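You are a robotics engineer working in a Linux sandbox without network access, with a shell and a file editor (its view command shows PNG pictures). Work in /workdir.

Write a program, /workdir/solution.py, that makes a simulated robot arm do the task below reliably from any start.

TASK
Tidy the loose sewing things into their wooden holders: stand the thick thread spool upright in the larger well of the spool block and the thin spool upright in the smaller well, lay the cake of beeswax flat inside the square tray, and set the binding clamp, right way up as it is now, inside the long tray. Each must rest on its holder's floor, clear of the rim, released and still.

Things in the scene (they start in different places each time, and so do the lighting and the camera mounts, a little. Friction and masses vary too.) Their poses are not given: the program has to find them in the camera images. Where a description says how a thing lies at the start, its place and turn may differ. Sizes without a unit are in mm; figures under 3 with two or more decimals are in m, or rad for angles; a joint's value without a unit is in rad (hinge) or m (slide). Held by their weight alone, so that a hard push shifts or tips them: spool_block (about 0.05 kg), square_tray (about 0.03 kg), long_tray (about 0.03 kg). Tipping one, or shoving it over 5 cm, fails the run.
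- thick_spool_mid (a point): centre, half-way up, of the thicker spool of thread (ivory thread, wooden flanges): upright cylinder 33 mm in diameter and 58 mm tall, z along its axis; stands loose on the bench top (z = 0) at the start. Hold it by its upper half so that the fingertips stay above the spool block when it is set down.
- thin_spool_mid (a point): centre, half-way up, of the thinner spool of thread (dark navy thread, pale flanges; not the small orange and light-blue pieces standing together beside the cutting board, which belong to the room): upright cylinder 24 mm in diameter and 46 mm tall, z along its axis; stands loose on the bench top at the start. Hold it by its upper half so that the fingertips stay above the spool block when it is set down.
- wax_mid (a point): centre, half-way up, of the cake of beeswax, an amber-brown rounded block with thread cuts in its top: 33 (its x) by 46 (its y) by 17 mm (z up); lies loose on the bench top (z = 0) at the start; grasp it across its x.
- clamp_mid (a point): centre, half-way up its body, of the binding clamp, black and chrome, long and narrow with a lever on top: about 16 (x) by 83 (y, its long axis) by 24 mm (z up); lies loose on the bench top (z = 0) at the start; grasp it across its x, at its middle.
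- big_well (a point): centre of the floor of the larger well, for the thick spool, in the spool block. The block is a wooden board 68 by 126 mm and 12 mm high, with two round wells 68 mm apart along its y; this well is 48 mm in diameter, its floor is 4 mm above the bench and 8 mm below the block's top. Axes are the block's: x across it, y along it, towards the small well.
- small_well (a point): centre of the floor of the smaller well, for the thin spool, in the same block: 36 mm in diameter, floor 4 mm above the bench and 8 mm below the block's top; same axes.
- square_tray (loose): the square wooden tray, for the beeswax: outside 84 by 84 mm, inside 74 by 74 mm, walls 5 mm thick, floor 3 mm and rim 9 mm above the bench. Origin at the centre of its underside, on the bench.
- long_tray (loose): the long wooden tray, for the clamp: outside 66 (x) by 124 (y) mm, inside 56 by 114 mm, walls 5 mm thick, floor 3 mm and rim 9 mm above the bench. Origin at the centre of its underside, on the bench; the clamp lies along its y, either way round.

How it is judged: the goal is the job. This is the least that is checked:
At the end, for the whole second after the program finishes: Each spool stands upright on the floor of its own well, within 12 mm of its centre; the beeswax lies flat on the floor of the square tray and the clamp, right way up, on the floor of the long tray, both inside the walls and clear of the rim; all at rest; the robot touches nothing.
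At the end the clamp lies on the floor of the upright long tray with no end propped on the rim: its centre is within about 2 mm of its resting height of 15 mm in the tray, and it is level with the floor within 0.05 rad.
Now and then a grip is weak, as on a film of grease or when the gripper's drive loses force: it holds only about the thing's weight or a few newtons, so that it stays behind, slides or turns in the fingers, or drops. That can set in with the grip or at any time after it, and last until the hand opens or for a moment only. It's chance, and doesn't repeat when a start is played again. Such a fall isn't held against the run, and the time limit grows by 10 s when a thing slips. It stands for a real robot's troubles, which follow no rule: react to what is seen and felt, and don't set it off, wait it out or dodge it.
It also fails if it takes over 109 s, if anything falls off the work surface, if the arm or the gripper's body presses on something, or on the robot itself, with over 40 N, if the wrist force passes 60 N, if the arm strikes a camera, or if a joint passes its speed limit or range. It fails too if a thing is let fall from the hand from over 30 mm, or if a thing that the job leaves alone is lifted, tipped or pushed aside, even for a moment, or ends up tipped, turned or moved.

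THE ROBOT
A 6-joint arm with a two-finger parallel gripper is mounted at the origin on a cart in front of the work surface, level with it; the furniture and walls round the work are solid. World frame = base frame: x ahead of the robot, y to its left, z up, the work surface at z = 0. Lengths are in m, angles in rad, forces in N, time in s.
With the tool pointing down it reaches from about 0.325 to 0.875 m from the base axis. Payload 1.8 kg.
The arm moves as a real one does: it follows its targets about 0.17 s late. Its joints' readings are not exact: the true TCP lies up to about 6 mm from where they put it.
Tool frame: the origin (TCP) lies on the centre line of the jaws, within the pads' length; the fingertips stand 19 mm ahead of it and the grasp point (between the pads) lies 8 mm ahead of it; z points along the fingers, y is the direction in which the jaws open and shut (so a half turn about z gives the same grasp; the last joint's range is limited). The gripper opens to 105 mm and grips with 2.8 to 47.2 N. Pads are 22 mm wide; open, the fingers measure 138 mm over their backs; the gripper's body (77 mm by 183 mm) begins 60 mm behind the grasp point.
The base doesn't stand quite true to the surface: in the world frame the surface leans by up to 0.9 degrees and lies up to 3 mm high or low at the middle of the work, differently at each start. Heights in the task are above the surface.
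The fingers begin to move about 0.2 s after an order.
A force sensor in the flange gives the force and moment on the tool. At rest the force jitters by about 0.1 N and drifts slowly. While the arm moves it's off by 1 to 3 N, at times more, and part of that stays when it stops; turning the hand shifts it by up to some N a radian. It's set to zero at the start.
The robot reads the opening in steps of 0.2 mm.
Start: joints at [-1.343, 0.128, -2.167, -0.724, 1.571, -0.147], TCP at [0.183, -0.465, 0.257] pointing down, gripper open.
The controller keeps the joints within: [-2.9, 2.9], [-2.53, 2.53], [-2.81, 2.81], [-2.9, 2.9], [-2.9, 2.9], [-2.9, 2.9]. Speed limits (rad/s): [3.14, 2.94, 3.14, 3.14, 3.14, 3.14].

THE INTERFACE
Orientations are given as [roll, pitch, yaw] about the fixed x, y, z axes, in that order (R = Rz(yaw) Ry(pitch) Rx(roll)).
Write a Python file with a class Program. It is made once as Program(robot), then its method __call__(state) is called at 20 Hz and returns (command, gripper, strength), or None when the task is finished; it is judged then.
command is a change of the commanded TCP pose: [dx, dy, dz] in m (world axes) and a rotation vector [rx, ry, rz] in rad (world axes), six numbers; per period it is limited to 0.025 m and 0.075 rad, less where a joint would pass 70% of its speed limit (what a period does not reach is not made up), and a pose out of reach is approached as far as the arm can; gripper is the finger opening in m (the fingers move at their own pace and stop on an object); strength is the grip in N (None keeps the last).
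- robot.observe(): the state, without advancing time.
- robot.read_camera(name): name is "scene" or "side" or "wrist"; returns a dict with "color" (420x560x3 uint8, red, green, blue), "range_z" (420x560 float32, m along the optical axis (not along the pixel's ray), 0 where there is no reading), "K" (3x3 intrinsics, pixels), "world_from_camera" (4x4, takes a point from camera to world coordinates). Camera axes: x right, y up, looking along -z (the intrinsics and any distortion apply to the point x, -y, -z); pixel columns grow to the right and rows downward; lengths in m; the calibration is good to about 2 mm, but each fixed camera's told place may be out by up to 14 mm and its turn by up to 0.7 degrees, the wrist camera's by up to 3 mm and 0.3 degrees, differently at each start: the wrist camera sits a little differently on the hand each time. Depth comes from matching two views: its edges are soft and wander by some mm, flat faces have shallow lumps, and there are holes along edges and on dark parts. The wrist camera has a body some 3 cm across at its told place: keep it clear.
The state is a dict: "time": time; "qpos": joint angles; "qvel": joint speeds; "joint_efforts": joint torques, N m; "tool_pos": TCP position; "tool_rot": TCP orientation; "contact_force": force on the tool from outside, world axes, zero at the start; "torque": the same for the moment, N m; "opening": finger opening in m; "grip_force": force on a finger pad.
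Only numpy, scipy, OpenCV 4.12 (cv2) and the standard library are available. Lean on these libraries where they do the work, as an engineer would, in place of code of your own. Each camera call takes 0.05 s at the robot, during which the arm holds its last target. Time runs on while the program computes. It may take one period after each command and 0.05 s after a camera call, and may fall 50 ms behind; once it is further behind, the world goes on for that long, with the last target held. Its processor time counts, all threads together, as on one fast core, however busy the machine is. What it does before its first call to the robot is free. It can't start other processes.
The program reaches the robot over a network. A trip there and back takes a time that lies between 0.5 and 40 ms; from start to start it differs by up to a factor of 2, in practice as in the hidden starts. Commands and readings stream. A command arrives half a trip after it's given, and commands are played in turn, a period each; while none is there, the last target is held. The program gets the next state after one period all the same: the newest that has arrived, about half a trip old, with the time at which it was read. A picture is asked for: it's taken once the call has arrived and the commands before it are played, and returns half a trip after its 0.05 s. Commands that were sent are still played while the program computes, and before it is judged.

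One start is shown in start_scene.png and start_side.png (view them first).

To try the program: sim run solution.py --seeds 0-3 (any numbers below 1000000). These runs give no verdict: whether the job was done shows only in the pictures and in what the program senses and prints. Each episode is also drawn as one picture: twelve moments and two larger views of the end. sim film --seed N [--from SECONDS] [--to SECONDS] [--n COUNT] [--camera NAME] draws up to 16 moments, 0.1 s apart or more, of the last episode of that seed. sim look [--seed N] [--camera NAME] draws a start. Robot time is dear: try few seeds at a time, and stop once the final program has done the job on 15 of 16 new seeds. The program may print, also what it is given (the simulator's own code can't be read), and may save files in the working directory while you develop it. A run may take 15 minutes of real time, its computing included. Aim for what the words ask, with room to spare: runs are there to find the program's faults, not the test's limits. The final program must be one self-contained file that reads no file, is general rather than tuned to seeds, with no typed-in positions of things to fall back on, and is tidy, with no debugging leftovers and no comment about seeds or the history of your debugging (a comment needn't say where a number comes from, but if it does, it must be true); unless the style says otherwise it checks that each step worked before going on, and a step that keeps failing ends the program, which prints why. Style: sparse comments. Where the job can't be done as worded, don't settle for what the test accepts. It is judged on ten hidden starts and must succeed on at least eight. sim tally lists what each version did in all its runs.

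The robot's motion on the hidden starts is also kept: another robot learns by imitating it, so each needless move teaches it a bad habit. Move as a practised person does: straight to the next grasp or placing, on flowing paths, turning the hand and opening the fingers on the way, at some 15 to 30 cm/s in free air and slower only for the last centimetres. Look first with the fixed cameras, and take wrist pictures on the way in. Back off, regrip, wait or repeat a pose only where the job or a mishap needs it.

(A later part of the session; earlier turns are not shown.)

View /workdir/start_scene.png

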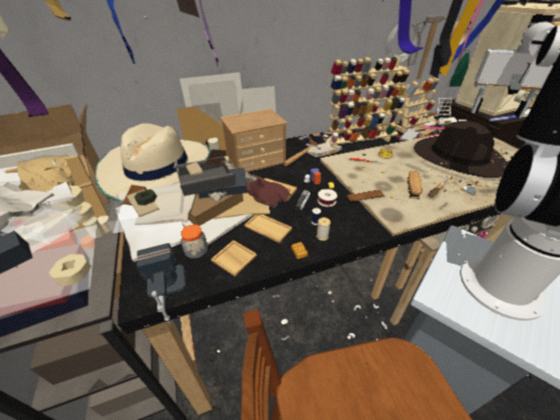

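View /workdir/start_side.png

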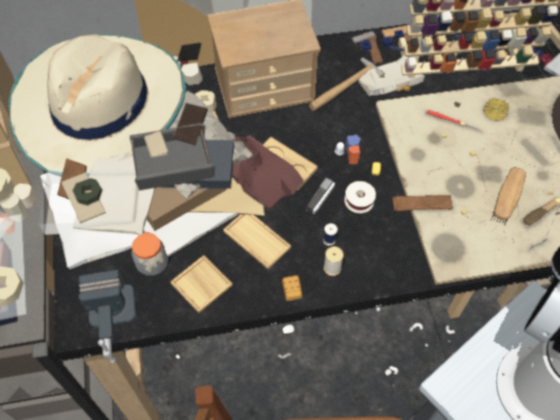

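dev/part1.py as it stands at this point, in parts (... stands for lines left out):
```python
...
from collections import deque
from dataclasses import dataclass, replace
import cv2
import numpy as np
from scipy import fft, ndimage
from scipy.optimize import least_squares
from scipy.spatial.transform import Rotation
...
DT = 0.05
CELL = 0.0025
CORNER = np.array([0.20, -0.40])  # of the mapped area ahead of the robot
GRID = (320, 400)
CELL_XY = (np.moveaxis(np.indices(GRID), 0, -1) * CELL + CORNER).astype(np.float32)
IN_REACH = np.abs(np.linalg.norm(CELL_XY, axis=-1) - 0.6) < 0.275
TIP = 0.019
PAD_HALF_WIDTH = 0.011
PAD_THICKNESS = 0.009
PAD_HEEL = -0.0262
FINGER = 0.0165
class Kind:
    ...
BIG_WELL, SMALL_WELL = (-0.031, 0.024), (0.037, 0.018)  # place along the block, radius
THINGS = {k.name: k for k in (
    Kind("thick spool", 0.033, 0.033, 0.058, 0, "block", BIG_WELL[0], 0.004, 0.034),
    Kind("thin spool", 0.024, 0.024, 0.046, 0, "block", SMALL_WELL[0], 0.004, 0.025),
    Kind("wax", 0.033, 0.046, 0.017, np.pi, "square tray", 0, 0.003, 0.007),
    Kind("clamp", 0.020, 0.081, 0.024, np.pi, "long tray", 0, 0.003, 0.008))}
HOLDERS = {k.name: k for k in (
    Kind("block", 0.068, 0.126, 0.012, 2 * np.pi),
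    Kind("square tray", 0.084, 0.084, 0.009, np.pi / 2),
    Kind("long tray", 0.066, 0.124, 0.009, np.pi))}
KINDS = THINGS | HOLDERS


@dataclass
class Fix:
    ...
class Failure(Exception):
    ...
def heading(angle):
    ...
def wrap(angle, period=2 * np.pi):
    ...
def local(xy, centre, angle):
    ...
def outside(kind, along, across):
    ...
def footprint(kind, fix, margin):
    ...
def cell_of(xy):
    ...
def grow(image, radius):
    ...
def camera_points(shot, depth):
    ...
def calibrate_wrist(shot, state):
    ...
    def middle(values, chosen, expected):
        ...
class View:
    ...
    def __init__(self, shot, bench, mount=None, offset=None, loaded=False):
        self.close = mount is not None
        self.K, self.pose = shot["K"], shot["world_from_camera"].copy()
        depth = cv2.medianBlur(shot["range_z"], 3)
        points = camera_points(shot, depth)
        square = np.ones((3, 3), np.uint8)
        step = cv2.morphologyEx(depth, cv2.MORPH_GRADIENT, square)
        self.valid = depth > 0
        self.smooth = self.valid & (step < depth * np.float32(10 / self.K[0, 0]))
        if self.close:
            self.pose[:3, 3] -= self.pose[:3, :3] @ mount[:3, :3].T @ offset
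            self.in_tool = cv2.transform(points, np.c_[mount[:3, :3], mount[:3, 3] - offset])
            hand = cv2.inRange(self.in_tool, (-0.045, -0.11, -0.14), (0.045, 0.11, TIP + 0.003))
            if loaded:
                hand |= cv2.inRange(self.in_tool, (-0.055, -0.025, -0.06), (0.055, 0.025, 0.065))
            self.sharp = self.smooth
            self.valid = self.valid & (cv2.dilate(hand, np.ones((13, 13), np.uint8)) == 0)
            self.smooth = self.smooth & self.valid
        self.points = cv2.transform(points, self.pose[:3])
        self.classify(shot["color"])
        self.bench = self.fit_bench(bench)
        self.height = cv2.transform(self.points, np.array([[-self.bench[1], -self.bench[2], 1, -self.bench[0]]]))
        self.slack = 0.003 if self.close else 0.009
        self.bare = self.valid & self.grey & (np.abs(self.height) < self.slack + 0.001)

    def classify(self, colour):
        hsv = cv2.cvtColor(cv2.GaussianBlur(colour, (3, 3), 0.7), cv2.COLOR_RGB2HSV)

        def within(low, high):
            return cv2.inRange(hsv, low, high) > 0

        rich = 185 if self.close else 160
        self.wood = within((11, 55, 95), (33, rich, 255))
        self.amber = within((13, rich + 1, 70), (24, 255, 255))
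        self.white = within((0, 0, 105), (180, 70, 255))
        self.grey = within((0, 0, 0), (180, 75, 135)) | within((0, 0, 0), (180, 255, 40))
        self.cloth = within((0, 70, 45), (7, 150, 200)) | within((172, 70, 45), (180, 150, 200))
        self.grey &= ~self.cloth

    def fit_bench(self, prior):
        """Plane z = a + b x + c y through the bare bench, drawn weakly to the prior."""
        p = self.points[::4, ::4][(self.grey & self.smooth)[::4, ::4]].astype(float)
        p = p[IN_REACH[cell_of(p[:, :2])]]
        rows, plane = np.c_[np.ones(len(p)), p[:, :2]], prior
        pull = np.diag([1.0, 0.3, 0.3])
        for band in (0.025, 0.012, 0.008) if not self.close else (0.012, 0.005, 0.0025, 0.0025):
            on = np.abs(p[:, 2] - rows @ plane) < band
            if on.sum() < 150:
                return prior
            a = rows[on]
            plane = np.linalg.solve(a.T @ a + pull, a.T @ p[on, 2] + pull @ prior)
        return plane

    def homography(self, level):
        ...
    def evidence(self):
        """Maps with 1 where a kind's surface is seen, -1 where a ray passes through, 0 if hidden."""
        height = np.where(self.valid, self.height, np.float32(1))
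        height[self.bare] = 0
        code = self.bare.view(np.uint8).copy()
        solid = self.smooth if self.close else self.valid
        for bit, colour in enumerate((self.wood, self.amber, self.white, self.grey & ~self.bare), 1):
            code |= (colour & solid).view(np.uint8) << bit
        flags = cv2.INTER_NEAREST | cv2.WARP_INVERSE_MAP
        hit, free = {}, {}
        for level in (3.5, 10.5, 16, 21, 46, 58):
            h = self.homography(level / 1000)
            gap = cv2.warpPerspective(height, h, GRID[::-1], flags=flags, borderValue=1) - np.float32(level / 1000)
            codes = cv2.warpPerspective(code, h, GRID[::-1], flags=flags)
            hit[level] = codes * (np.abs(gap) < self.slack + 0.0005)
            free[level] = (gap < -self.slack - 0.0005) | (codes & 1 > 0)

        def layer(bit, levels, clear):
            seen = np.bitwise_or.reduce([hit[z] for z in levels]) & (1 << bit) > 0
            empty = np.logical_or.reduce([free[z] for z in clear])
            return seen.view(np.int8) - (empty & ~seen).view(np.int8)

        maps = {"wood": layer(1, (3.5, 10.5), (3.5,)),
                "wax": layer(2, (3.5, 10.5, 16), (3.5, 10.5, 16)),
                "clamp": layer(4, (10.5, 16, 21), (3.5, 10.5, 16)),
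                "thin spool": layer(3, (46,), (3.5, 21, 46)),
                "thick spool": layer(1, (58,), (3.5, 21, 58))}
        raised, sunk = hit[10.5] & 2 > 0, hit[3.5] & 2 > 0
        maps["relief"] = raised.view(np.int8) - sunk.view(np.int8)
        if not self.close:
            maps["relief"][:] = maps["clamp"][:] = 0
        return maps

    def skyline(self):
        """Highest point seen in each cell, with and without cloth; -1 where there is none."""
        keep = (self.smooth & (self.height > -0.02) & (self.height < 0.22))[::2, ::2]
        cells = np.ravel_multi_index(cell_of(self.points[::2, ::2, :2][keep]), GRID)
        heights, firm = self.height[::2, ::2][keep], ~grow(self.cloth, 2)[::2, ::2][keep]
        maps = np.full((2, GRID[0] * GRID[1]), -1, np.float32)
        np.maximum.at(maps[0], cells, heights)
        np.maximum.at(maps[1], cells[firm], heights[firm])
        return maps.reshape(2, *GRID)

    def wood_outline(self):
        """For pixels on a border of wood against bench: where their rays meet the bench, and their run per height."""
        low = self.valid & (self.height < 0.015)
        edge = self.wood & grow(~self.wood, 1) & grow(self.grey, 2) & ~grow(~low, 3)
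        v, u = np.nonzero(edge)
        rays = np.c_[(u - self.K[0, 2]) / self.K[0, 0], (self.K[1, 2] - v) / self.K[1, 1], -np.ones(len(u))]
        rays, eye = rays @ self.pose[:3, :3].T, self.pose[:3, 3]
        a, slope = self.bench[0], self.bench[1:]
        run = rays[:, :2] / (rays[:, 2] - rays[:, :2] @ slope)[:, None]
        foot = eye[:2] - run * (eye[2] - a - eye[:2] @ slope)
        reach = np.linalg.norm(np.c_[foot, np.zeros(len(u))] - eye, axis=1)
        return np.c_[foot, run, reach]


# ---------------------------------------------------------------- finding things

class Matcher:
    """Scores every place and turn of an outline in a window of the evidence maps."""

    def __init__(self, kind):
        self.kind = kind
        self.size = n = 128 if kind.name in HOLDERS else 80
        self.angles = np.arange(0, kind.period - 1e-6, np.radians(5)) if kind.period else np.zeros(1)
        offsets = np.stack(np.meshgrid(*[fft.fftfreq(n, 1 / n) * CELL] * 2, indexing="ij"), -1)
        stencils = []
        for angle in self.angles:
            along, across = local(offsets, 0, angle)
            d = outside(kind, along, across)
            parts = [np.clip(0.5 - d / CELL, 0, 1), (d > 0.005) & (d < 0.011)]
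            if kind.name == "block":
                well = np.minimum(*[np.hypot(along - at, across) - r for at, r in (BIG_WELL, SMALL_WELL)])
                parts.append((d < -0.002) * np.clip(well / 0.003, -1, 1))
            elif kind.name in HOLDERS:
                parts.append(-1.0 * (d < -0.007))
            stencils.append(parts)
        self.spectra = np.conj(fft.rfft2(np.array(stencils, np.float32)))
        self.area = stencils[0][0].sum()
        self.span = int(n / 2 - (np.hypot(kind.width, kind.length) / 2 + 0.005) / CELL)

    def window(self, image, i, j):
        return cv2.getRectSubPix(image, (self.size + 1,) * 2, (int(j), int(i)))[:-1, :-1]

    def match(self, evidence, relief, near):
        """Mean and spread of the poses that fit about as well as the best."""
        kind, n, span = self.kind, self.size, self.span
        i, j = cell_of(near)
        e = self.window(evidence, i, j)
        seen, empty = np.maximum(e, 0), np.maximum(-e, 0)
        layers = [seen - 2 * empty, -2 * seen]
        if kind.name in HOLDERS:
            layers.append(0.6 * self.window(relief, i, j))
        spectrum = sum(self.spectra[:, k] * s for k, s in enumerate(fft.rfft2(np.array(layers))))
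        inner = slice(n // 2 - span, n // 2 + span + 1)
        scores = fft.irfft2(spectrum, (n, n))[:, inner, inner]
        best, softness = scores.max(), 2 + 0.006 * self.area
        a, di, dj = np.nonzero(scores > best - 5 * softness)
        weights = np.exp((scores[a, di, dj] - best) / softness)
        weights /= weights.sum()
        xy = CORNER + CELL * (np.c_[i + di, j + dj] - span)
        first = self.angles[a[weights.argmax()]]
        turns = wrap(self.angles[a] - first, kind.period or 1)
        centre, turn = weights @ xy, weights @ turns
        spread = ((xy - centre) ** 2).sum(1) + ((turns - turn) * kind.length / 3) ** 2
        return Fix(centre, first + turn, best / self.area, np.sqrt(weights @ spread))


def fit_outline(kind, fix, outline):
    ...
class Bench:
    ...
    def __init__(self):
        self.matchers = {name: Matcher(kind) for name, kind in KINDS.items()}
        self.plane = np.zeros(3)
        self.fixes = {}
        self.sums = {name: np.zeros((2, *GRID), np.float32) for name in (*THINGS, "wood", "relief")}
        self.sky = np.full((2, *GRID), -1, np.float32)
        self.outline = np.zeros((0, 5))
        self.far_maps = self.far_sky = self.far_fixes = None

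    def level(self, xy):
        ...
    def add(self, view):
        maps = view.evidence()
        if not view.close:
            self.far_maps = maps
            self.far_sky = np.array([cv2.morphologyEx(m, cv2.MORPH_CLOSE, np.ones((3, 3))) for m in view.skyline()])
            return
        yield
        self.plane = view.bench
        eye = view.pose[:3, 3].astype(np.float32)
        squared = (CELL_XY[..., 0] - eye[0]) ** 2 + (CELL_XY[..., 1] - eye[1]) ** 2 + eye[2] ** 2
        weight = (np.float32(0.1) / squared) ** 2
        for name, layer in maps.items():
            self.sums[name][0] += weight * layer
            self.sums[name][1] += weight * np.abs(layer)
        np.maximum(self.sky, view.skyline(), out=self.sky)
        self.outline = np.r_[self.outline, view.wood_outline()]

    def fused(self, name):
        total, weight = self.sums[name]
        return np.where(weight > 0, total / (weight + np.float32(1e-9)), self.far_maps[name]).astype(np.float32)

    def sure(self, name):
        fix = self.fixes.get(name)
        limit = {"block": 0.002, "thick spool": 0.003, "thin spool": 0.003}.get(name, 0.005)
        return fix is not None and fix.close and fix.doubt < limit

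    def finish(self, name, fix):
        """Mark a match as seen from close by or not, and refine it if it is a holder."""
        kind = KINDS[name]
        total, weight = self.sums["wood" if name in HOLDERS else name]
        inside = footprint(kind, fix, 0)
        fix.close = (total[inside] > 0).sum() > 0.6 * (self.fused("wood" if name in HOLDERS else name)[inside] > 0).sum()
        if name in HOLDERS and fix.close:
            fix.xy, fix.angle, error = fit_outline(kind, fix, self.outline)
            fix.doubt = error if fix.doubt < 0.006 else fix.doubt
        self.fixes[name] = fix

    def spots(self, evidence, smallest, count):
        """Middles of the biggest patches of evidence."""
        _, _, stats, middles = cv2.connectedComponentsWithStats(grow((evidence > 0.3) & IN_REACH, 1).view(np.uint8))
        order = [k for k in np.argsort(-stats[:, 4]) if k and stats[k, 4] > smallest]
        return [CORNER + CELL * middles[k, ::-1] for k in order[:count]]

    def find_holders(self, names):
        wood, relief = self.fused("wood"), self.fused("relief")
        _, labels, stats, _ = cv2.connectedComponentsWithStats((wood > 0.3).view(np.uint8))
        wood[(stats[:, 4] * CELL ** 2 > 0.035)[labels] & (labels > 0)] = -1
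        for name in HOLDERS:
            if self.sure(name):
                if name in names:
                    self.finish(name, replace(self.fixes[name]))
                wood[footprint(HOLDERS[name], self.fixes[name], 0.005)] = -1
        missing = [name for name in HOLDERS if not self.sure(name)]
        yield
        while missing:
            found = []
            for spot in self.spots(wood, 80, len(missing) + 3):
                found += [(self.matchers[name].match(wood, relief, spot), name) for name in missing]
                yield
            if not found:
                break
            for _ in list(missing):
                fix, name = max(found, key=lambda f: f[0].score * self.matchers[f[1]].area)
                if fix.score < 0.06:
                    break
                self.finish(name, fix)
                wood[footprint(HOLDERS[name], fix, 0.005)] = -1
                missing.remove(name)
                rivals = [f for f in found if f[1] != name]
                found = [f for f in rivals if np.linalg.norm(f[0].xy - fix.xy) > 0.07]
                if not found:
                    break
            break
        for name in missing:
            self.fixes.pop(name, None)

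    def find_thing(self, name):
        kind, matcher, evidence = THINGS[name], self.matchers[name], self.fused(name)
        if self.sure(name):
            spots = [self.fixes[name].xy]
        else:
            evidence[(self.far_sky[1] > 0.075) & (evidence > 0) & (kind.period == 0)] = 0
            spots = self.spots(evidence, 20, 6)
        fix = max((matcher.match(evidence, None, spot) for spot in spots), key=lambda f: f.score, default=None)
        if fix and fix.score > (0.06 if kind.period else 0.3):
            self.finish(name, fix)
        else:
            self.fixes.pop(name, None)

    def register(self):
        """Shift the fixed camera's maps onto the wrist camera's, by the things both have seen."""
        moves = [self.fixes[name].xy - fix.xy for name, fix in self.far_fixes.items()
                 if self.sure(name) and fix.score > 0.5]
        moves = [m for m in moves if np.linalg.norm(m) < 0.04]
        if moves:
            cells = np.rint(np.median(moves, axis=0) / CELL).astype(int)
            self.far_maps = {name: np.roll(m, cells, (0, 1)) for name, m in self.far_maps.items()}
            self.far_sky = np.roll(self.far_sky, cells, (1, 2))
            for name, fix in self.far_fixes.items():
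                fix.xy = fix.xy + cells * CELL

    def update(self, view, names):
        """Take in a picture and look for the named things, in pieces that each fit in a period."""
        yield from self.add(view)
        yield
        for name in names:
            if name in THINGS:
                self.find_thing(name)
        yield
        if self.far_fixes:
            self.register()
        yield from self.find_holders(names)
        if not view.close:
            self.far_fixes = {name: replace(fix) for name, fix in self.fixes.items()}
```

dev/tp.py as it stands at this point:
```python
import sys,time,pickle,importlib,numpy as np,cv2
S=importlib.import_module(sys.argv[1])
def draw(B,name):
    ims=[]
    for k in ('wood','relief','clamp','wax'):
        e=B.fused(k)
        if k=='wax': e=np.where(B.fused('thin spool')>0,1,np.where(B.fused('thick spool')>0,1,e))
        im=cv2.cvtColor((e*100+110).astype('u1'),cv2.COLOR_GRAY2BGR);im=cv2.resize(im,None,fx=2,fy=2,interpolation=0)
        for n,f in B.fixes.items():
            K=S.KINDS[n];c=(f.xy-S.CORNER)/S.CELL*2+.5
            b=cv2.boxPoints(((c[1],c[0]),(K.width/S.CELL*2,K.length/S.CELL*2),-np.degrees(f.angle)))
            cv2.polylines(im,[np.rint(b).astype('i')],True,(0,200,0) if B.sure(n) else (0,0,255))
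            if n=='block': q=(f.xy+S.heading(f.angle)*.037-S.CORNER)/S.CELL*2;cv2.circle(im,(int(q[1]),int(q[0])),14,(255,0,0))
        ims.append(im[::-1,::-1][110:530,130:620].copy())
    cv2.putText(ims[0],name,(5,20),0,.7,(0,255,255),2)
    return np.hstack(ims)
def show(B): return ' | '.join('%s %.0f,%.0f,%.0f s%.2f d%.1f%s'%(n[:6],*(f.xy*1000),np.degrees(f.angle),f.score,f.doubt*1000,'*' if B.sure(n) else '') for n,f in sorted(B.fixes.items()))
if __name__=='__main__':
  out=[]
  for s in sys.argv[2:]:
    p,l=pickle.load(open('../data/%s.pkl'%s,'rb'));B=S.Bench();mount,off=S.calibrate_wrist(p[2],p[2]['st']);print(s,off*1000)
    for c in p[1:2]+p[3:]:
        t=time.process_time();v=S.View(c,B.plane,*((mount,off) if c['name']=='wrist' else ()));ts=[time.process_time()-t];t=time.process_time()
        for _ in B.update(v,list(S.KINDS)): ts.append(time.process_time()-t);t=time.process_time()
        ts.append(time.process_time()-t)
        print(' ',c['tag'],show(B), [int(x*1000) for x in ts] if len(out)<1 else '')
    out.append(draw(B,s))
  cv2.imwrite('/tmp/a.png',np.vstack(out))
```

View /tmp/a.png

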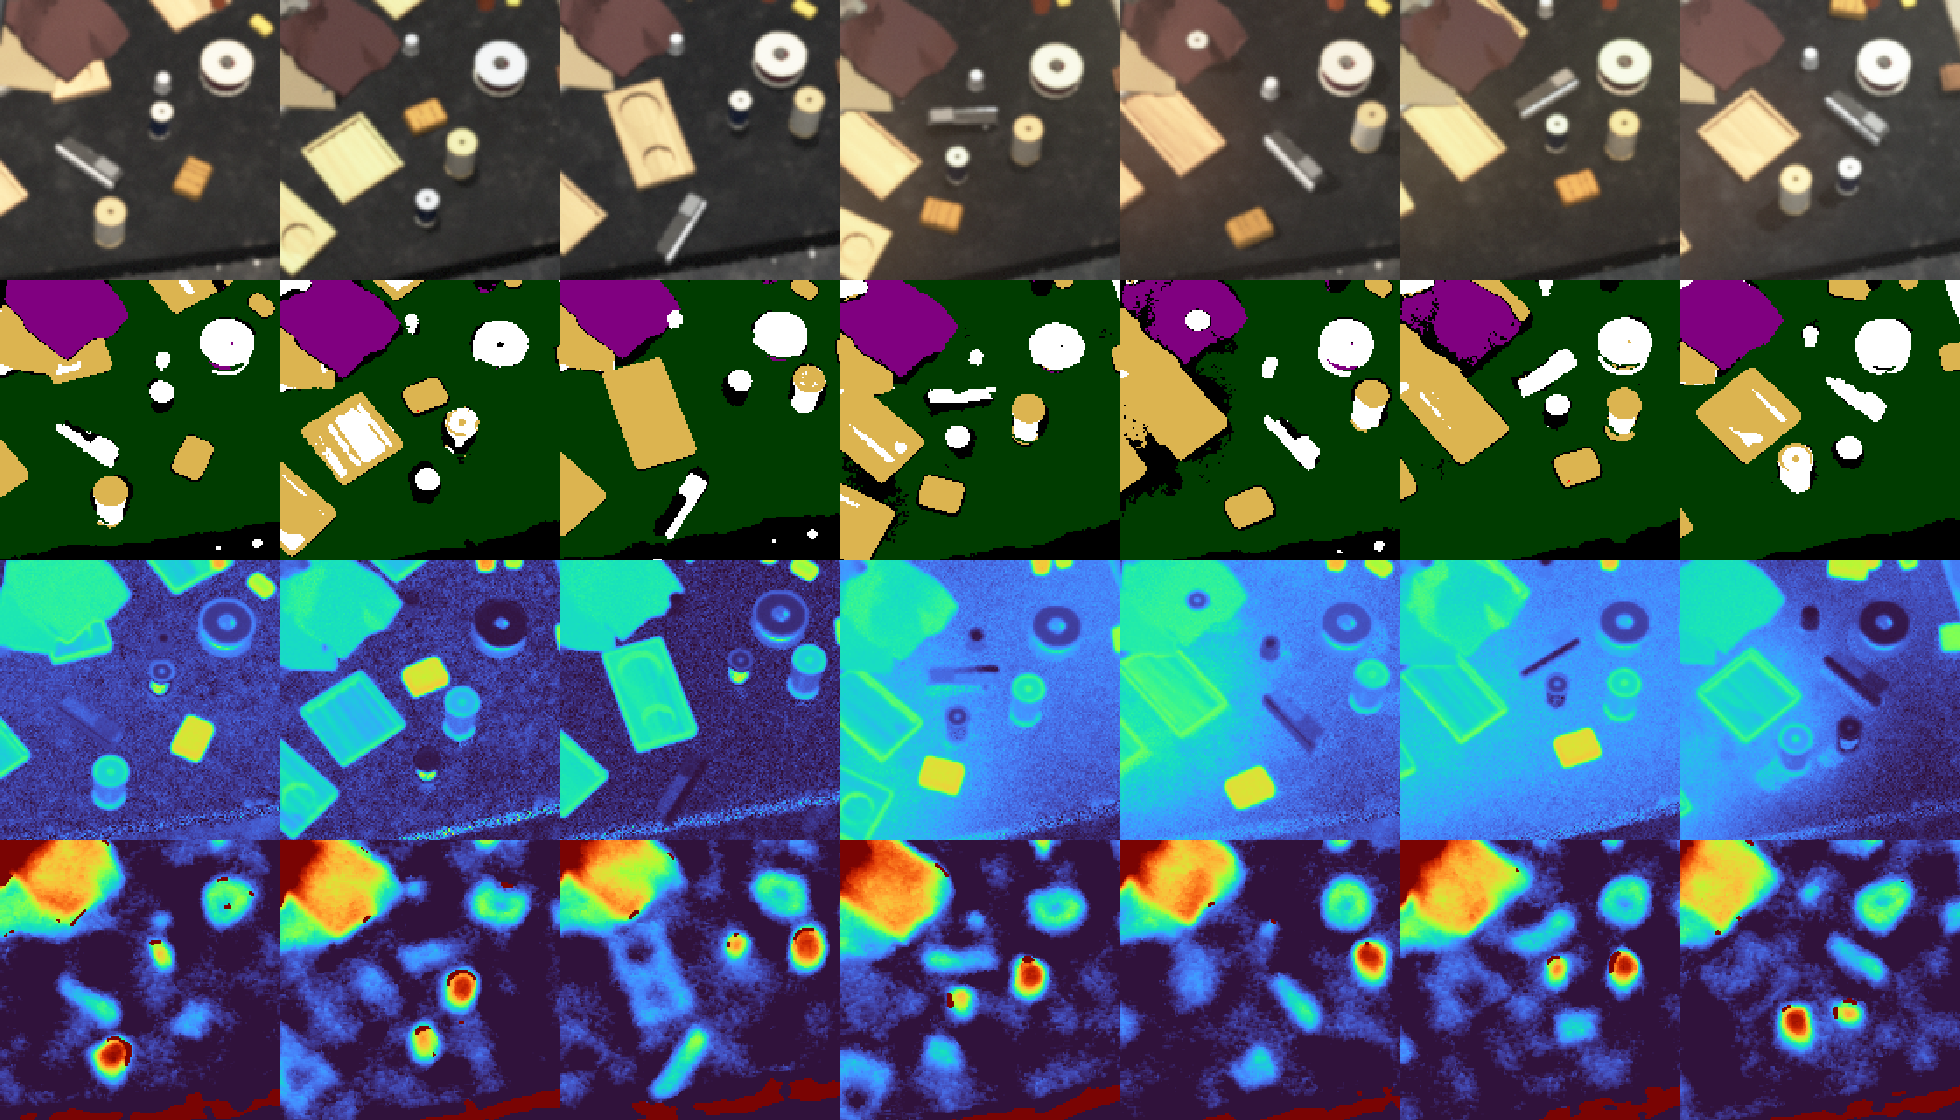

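```bash
cd /workdir/dev; python3 - <<'E'
s=open('part1.py').read()
def rep(a,b):
    global s
    assert s.count(a)==1,a
    s=s.replace(a,b)
def between(a,b,new):
    global s
    i=s.index(a);j=s.index(b,i) if b else len(s);s=s[:i]+new+s[j:]
rep('0.012, 2 * np.pi)','0.012, np.pi)')
between("        rich = 185","    def fit_bench",'''        rich = 185 if self.close else 138
        self.wood = within((11, 52, 100), (33, rich, 255))
        self.amber = within((13, rich + 1, 70 if self.close else 130), (24, 255, 255))
        self.white = within((0, 0, 105), (180, 70, 255))
        self.bright = within((0, 0, 175), (180, rich, 255))
        self.cloth = within((0, 70, 45), (7, 150, 200)) | within((172, 70, 45), (180, 150, 200))
        self.grey = (within((0, 0, 0), (180, 75, 135)) | within((0, 0, 0), (180, 255, 40))) & ~self.cloth
        self.dark = (self.grey | within((0, 0, 0), (180, 130, 99))) & ~self.wood

''')
rep("self.valid & self.grey & (np.abs","self.valid & self.dark & (np.abs")
rep("[(self.grey & self.smooth)","[(self.dark & self.smooth)")
rep("grow(self.grey, 2)","grow(self.dark, 2)")
between("        height = np.where(self.valid","    def skyline",'''        height = np.where(self.valid, self.height, np.float32(1))
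        height[self.bare] = 0
        if self.close:
            classes = [c & self.smooth for c in (self.wood, self.amber, self.white, self.grey & ~self.bare, self.wood)]
        else:
            # From afar, depth rounds small things off: their tops get the height of their peaks.
            peak = grow(np.where(self.valid, self.height, np.float32(0)), 5)
            tops = self.bright & (peak > 0.033) & (peak < 0.07)
            height[tops] = np.where(peak[tops] > 0.051, 0.058, 0.046)
            metal = (self.grey | self.white) & ~self.bare & (peak < 0.03)
            classes = [self.wood & (peak < 0.02), self.amber, tops & self.white, metal, tops]
        code = self.bare.view(np.uint8).copy()
        for bit, chosen in enumerate(classes, 1):
            code |= chosen.view(np.uint8) << bit
        wood, amber, white, metal, flange = 2, 4, 8, 16, 32
        flags = cv2.INTER_NEAREST | cv2.WARP_INVERSE_MAP
        hit, free = {}, {}
        for level in (3.5, 10, 16, 21, 46, 58):
            h = self.homography(level / 1000)
            gap = cv2.warpPerspective(height, h, GRID[::-1], flags=flags, borderValue=1) - np.float32(level / 1000)
            codes = cv2.warpPerspective(code, h, GRID[::-1], flags=flags)
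            hit[level] = codes * (np.abs(gap) < self.slack)
            free[level] = (gap < -self.slack) | (codes & 1 > 0)

        def seen(colour, *levels):
            return np.bitwise_or.reduce([hit[z] for z in levels]) & colour > 0

        def layer(present, absent):
            return present.view(np.int8) - (absent & ~present).view(np.int8)

        low = free[3.5] | free[10] | free[16]
        thick = seen(flange, 58)
        return {"wood": layer(seen(wood, 3.5, 10), free[3.5] | seen(white, 10)),
                "relief": layer(seen(wood, 10), seen(wood, 3.5)) * np.int8(self.close),
                "wax": layer(seen(amber, 3.5, 10, 16), low),
                "clamp": layer(seen(metal, 10, 16, 21), low),
                "thin spool": layer(seen(white, 46) & ~grow(thick, 2), low | free[46] | thick),
                "thick spool": layer(thick, low | free[58])}

''')
rep("self.slack = 0.003 if self.close else 0.009","self.slack = 0.0035 if self.close else 0.009")
rep("self.slack + 0.001)","self.slack)")
between("            parts = [np.clip","            stencils.append",'''            parts = [np.clip(0.5 - d / CELL, 0, 1), (d > 0.005) & (d < 0.011)]
            if kind.name == "block":
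                parts += [np.abs(d) < 0.003, (block_relief(along, across) + block_relief(-along, across)) / 2]
            elif kind.name in HOLDERS:
                parts += [np.abs(d) < 0.003, -1.0 * (d < -0.007)]
''')
rep("class Matcher:",'''def block_relief(along, across):
    """1 on the spool block's top, -1 in its wells."""
    well = np.minimum(*[np.hypot(along - at, across) - radius for at, radius in (BIG_WELL, SMALL_WELL)])
    return (outside(HOLDERS["block"], along, across) < -0.002) * np.clip(well / 0.003, -1, 1)


class Matcher:''')
rep("def match(self, evidence, relief, near)","def match(self, near, evidence, *details)")
rep('''        layers = [seen - 2 * empty, -2 * seen]
        if kind.name in HOLDERS:
            layers.append(0.6 * self.window(relief, i, j))
''','''        layers = [seen - 2 * empty, -1.5 * seen] + [self.window(d, i, j) for d in details]
''')
rep("2 + 0.006 * self.area","2 + 0.004 * self.area")
between("    def fused",'    def register','''    def fused(self, name):
        """The wrist camera's evidence, and the fixed camera's where the wrist has not looked."""
        total, weight = self.sums[name]
        far = self.far_maps[name] * self.unseen
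        return np.where(weight > 0, total / (weight + np.float32(1e-9)), far)

    def sure(self, name):
        fix = self.fixes.get(name)
        limit = 0.002 if name == "block" else 0.004
        return fix is not None and fix.close and fix.doubt < limit and fix.score > 0.2

    def settle(self, name, fix):
        """Keep a match; a holder's is refined if the wrist camera has seen it."""
        kind, layer = KINDS[name], "wood" if name in HOLDERS else name
        cells = footprint(kind, fix, 0) & (self.fused(layer) > 0)
        near = (self.sums[layer][1][cells] > 0).sum()
        fix.close = near > (0.3 if name in HOLDERS else 0.7) * cells.sum()
        if name in HOLDERS and fix.close:
            fix.xy, fix.angle, error = fit_outline(kind, fix, self.outline)
            fix.doubt = error if fix.doubt < 0.007 else fix.doubt
        if name == "block":
            along, across = local(CELL_XY[cells], fix.xy, fix.angle)
            vote = self.fused("relief")[cells] @ (block_relief(along, across) - block_relief(-along, across))
            # With the wells out of sight, the small one is taken to be the nearer to the robot.
            if vote - 80 * np.sign(heading(fix.angle) @ fix.xy) < 0:
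                fix.angle += np.pi
        self.fixes[name] = fix

    def spots(self, evidence, smallest, count):
        """Middles of the biggest patches of evidence."""
        _, _, stats, middles = cv2.connectedComponentsWithStats(grow((evidence > 0.3) & IN_REACH, 1).view(np.uint8))
        order = [k for k in np.argsort(-stats[:, 4]) if k and stats[k, 4] > smallest]
        return [CORNER + CELL * middles[k, ::-1] for k in order[:count]]

    def find_holders(self):
        wood, relief = self.fused("wood"), 0.6 * self.fused("relief")
        _, labels, stats, _ = cv2.connectedComponentsWithStats((wood > 0.3).view(np.uint8))
        wood[(stats[:, 4] * CELL ** 2 > 0.03)[labels] & (labels > 0)] = -1
        wood[~IN_REACH] = -1
        edges = np.zeros(GRID, np.float32)
        edges[cell_of(self.outline[:, :2] + 0.005 * self.outline[:, 2:4])] = 1.5
        missing = []

        def take(name, fix):
            self.settle(name, fix)
            taken = footprint(HOLDERS[name], fix, 0.006)
            wood[taken], edges[taken] = -1, 0

        for name in HOLDERS:
            if self.sure(name) and self.fixes[name].score > 0.7:
                take(name, self.fixes[name])
            else:
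                missing.append(name)
            yield
        found = []
        for spot in self.spots(wood, 60, len(missing) + 3) if missing else ():
            found += [(self.matchers[name].match(spot, wood, edges, relief), name) for name in missing]
            yield
        for name in missing:
            self.fixes.pop(name, None)
        taken = []
        for fix, name in sorted(found, key=lambda f: -f[0].score * self.matchers[f[1]].area):
            if name not in self.fixes and fix.score > 0.1 and all(np.linalg.norm(fix.xy - t) > 0.07 for t in taken):
                self.settle(name, fix)
                taken.append(fix.xy)

    def find_thing(self, name):
        kind, evidence = THINGS[name], self.fused(name)
        evidence[self.tall & (evidence > 0)] = 0
        fixes = [self.matchers[name].match(spot, evidence) for spot in self.spots(evidence, 20, 5)]
        fix = max(fixes, key=lambda f: f.score, default=None)
        if fix and fix.score > (0.05 if kind.period else 0.25):
            self.settle(name, fix)
        else:
            self.fixes.pop(name, None)

''')
rep('''            for name, fix in self.far_fixes.items():
                fix.xy''','''            self.tall = np.roll(self.tall, cells, (0, 1))
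            for fix in self.far_fixes.values():
                fix.xy''')
rep('''view.skyline()])
''','''view.skyline()])
            self.tall = grow(self.far_sky[1] > 0.072, 3)
''')
rep('''        self.outline = np.r_[''','''        self.unseen = ~grow(self.sky[0] > -0.5, 2)
        self.outline = np.r_[''')
rep("self.far_maps = self.far_sky = self.far_fixes = None","self.unseen = np.ones(GRID, bool)\n        self.far_maps = self.far_sky = self.far_fixes = self.tall = None")
rep("self.find_holders(names)","self.find_holders()")
rep('''            if name in THINGS:
                self.find_thing(name)
        yield
''','''            self.find_thing(name)
            yield
''')
open('part1.py','w').write(s)
E
sed -i 's/list(S.KINDS)/list(S.THINGS)/' tp.py; python3 tp.py part1 sv3 sv24 sv28 sv34 sv33 sv8 sv11 | cut -c1-290| grep -v mov
```

View /tmp/a.png

```text
sv3 [-0.32551402  1.1583977  -0.8318685 ]
  s block 574,289,180 s0.99 d1.8 | clamp 500,180,15 s0.81 d0.5 | long t 630,107,160 s0.14 d4.2 | square 617,-58,85 s0.79 d1.2 | thick  420,213,0 s0.81 d1.1 | thin s 487,88,0 s0.76 d0.9 | wax 415,100,115 s0.87 d1.2 [5, 15, 3, 2, 7, 8, 1, 0, 0, 10, 9, 9, 10, 10, 11, 2]
  A block 574,289,180 s0.99 d1.8 | clamp 497,180,15 s0.53 d0.5* | long t 400,-414,75 s0.74 d27.6 | square 618,-58,84 s1.04 d0.5* | thick  420,212,0 s0.42 d1.0 | wax 415,97,115 s0.41 d1.2* [5, 8, 4, 3, 1, 5, 7, 1, 1, 0, 7, 7, 7, 8, 7, 1]
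  B block 391,-407,83 s0.74 d47.2 | clamp 498,180,14 s0.57 d1.0* | long t 571,294,-0 s1.05 d1.8* | square 617,-58,84 s1.04 d0.3* | thick  422,215,0 s0.34 d1.0 | wax 416,95,116 s0.40 d1.8* [5, 8, 4, 2, 1, 7, 8, 2, 2, 1, 5, 4, 4, 4, 1]
  C block 388,-407,85 s0.74 d47.5 | clamp 496,180,15 s0.60 d1.3* | long t 571,293,0 s1.05 d0.6* | square 617,-59,84 s1.04 d0.2* | thick  418,213,0 s0.63 d0.8* | thin s 485,85,0 s0.32 d0.7* | wax 413,98,118 s0.52 d1.0* [7, 8, 4, 2, 2, 7, 8, 1, 3, 1, 5, 4, 4, 4, 1]
  D block 383,-404,171 s0.74 d46.6 | clamp 739,474,65 s0.74 d1.8 | long t 571,293,1 s1.05 d0.4* | square 617,-59,84 s1.04 d0.2* | thick  420,213,0 s0.63 d0.9* | thin s 485,85,0 s0.32 d0.7* | wax 413,98,117 s0.54 d1.5* [5, 8, 3, 2, 2, 5, 7, 1, 3, 2, 4, 3, 3, 3, 1]
sv24 [ 1.7053475  -1.2542735   0.77429414]
  s block 707,-30,180 s1.00 d1.1 | clamp 659,288,87 s0.50 d22.1 | long t 545,285,5 s0.95 d1.0 | square 542,172,84 s0.99 d1.5 | thick  450,88,0 s0.76 d0.3 | thin s 433,160,0 s0.81 d0.5 | wax 523,73,70 s0.89 d1.9 
  A block 150,-322,185 s1.02 d11.6 | clamp 522,308,5 s0.73 d1.7 | long t 701,-19,-1 s0.89 d0.8* | square 535,184,83 s1.31 d1.3* | wax 514,81,71 s0.45 d1.9* 
  B block 150,-322,185 s1.02 d11.6 | clamp 692,-320,135 s0.49 d1.7 | long t 702,-19,-1 s0.89 d0.4* | square 535,183,83 s1.31 d0.7* | thick  446,92,0 s0.36 d1.7* | wax 514,81,71 s0.52 d1.9* 
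  C block 537,296,184 s1.14 d0.6* | clamp 692,-323,135 s0.47 d2.0 | long t 701,-19,-1 s0.89 d0.3* | square 535,183,83 s1.31 d0.4* | thick  445,95,0 s0.57 d0.9* | thin s 425,167,0 s0.36 d1.2* | wax 512,82,73 s0.49 d1.5* 
  D block 537,297,183 s1.14 d0.5* | clamp 692,-320,135 s0.49 d1.7 | long t 701,-19,-1 s0.89 d0.3* | square 535,182,83 s1.31 d0.3* | thick  445,95,0 s0.58 d0.6* | thin s 425,167,0 s0.38 d0.7* | wax 512,82,72 s0.53 d0.9* 
sv28 [ 0.674217  -0.4329458  1.3928432]
  s block 534,304,185 s0.98 d1.7 | clamp 408,217,105 s0.73 d0.9 | long t 523,162,159 s0.95 d2.0 | square 683,-36,10 s0.98 d1.4 | thick  418,17,0 s0.75 d0.7 | thin s 473,70,0 s0.82 d0.0 | wax 462,-413,82 s0.11 d15.0 
  A block 524,158,158 s1.38 d1.1* | clamp 693,-320,135 s0.53 d1.9 | long t 536,296,5 s0.98 d1.7 | square 685,-39,8 s1.02 d0.6* | thick  420,8,0 s0.34 d0.7* 
  B block 524,159,158 s1.38 d0.7* | clamp 693,-320,135 s0.53 d1.9 | long t 534,300,6 s1.01 d1.9* | square 684,-38,8 s1.02 d0.3* | thick  422,8,0 s0.49 d0.8* | thin s 474,60,0 s0.32 d1.4* 
  C block 523,159,158 s1.38 d0.3* | clamp 693,-320,135 s0.53 d1.9 | long t 533,300,6 s1.01 d0.5* | square 684,-38,8 s1.02 d0.2* | thick  422,8,0 s0.50 d1.3* | thin s 473,63,0 s0.43 d0.4* | wax 628,108,50 s0.08 d3.6 
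  D block 524,158,158 s1.38 d0.3* | clamp 743,477,70 s0.80 d1.5 | long t 533,300,6 s1.01 d0.4* | square 684,-38,8 s1.02 d0.2* | thick  422,8,0 s0.50 d1.3* | thin s 473,63,0 s0.43 d0.4* | wax 628,108,50 s0.08 d3.6 
sv34 [-2.5395937  -0.6789416   0.03966503]
  s block 525,310,200 s0.94 d0.8 | clamp 525,105,45 s0.82 d0.7 | long t 574,210,4 s0.84 d2.0 | square 513,-313,71 s0.21 d14.9 | thick  442,77,0 s0.64 d0.3 | thin s 478,154,0 s0.73 d1.6 | wax 452,203,31 s0.89 d0.9 
  A block 530,308,200 s0.94 d0.8 | clamp 692,-331,135 s0.51 d1.9 | long t 580,211,4 s1.05 d2.2* | square 172,-309,91 s0.38 d22.3 | thick  450,75,0 s0.43 d0.8* | wax 457,202,33 s0.20 d1.9* 
  B block 526,313,200 s1.09 d1.7* | clamp 525,103,50 s0.52 d0.8* | long t 580,212,4 s1.05 d1.0* | square 172,-309,91 s0.38 d22.3 | thick  452,73,0 s0.53 d0.9* | wax 456,201,33 s0.21 d1.8* 
  C block 526,314,200 s1.09 d0.5* | clamp 525,103,50 s0.61 d0.6* | long t 581,212,4 s1.05 d0.6* | square 172,-309,91 s0.38 d22.3 | thick  450,75,0 s0.66 d0.6* | thin s 483,152,0 s0.48 d0.4* | wax 455,201,34 s0.50 d1.6* 
  D block 526,313,200 s1.09 d0.4* | clamp 525,103,50 s0.58 d0.3* | long t 581,211,3 s1.05 d0.4* | square 172,-309,91 s0.38 d22.3 | thick  450,75,0 s0.66 d0.6* | thin s 483,152,0 s0.37 d0.4* | wax 456,202,34 s0.53 d1.8* 
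sv33 [1.9435995 0.8198917 1.0138713]
  s block 533,314,171 s0.98 d2.2 | clamp 462,50,10 s0.69 d1.2 | long t 364,-129,61 s0.14 d10.8 | square 530,153,0 s0.96 d1.0 | thick  435,170,0 s0.94 d0.2 | thin s 410,112,0 s0.73 d0.6 | wax 580,-55,36 s0.55 d0.9 
  top clamp 266,-242,108 s0.55 d2.7 | long t 544,318,170 s1.08 d0.8* | square 541,153,1 s0.94 d0.4* | thick  447,167,0 s0.46 d1.4* | wax 595,-55,40 s0.66 d1.6* 
  right block 684,88,182 s0.35 d1.2* | clamp 266,-242,108 s0.55 d2.7 | long t 544,318,171 s1.08 d0.9* | square 541,153,1 s0.94 d0.4* | thick  447,167,0 s0.46 d1.4* | thin s 422,108,0 s0.30 d0.8* | wax 592,-58,39 s0.53 d2.1* 
  front20 block 684,88,182 s0.35 d1.1* | clamp 266,-242,108 s0.53 d2.6 | long t 543,316,173 s1.08 d0.6* | square 540,152,1 s0.94 d0.3* | thick  445,165,0 s0.63 d0.0* | thin s 420,108,0 s0.37 d0.5* | wax 592,-58,39 s0.55 d1.9* 
  front37 block 681,88,182 s0.34 d0.8* | clamp 516,-377,14 s0.44 d20.4 | long t 543,316,173 s1.08 d0.5* | square 540,152,1 s0.94 d0.3* | thick  445,165,0 s0.65 d0.5* | thin s 419,108,0 s0.45 d1.1* | wax 590,-58,36 s0.56 d1.6* 
  front50 block 830,-35,246 s0.41 d8.9 | clamp 516,-377,14 s0.44 d20.4 | long t 543,316,172 s1.08 d0.5* | square 540,151,1 s0.94 d0.2* | thick  445,165,0 s0.64 d0.6* | thin s 419,108,0 s0.45 d1.1* | wax 590,-58,36 s0.56 d1.6* 
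sv8 [-1.3869852  -0.3748592  -0.56590885]
  s block 574,166,175 s0.79 d26.7 | clamp 530,48,90 s0.69 d1.0 | long t 677,-330,71 s0.16 d12.8 | square 412,-134,24 s0.17 d9.1 | thick  425,35,0 s0.83 d0.3 | thin s 480,83,0 s0.76 d0.4 | wax 422,108,65 s0.95 d1.0 
  A block 597,290,165 s0.78 d1.2 | clamp 745,475,68 s0.71 d1.7 | long t 579,179,-4 s1.01 d1.3* | square 659,62,-2 s0.60 d1.6* | thick  431,50,0 s0.42 d1.4* | thin s 484,100,0 s0.28 d1.3* | wax 425,124,67 s0.06 d1.8 
  B block 598,297,168 s0.96 d2.2 | clamp 745,475,68 s0.71 d1.7 | long t 579,179,-4 s1.01 d0.9* | square 659,63,-2 s0.82 d0.6* | thick  433,48,0 s0.52 d1.4* | thin s 485,100,0 s0.27 d1.0* | wax 428,121,66 s0.42 d1.5* 
  C block 599,296,168 s0.98 d0.8* | clamp 745,475,68 s0.71 d1.7 | long t 580,179,-4 s1.01 d0.5* | square 658,62,-2 s0.82 d0.5* | thick  431,50,0 s0.62 d1.5* | wax 425,125,68 s0.40 d1.6* 
  D block 599,296,168 s0.98 d0.5* | clamp 368,-370,0 s0.74 d4.1 | long t 580,179,-4 s1.01 d0.4* | square 658,62,-2 s0.82 d0.5* | thick  431,50,0 s0.62 d1.5* | wax 425,126,67 s0.45 d1.5* 
sv11 [-2.7703595  1.5636944  0.7455591]
  s block 600,293,181 s0.87 d2.0 | clamp 462,105,-0 s0.77 d1.2 | square 680,-128,84 s0.64 d1.0 | thick  436,20,0 s0.86 d1.3 | thin s 640,104,0 s0.95 d1.8 | wax 433,195,72 s0.91 d1.0 
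  A block 415,-424,90 s0.89 d1.8 | clamp 445,102,-0 s0.57 d0.9* | long t 572,181,1 s1.10 d1.4* | square 656,-126,84 s1.30 d0.6* | thick  418,15,0 s0.39 d0.5* | thin s 620,100,0 s0.80 d0.9* | wax 410,188,78 s0.61 d2.1 
  B block 583,291,181 s1.03 d1.8* | clamp 444,100,-0 s0.68 d1.5* | long t 572,181,1 s1.10 d0.9* | square 656,-127,84 s1.30 d0.3* | thick  418,15,0 s0.51 d1.2* | thin s 620,100,0 s0.86 d0.8* | wax 413,187,82 s0.57 d1.7* 
  C block 584,291,180 s1.03 d0.7* | clamp 694,-322,143 s0.57 d2.4 | long t 573,181,1 s1.10 d0.5* | square 656,-127,84 s1.30 d0.3* | thick  418,15,0 s0.56 d1.0* | thin s 619,100,0 s0.92 d1.4* | wax 470,-423,91 s0.44 d4.4 
  D block 584,291,180 s1.03 d0.5* | clamp 445,103,-0 s0.59 d0.9* | long t 573,181,0 s1.10 d0.4* | square 656,-127,84 s1.30 d0.3* | thick  418,15,0 s0.56 d1.0* | thin s 619,100,0 s0.90 d1.3* | wax 413,190,77 s0.48 d1.7*
```

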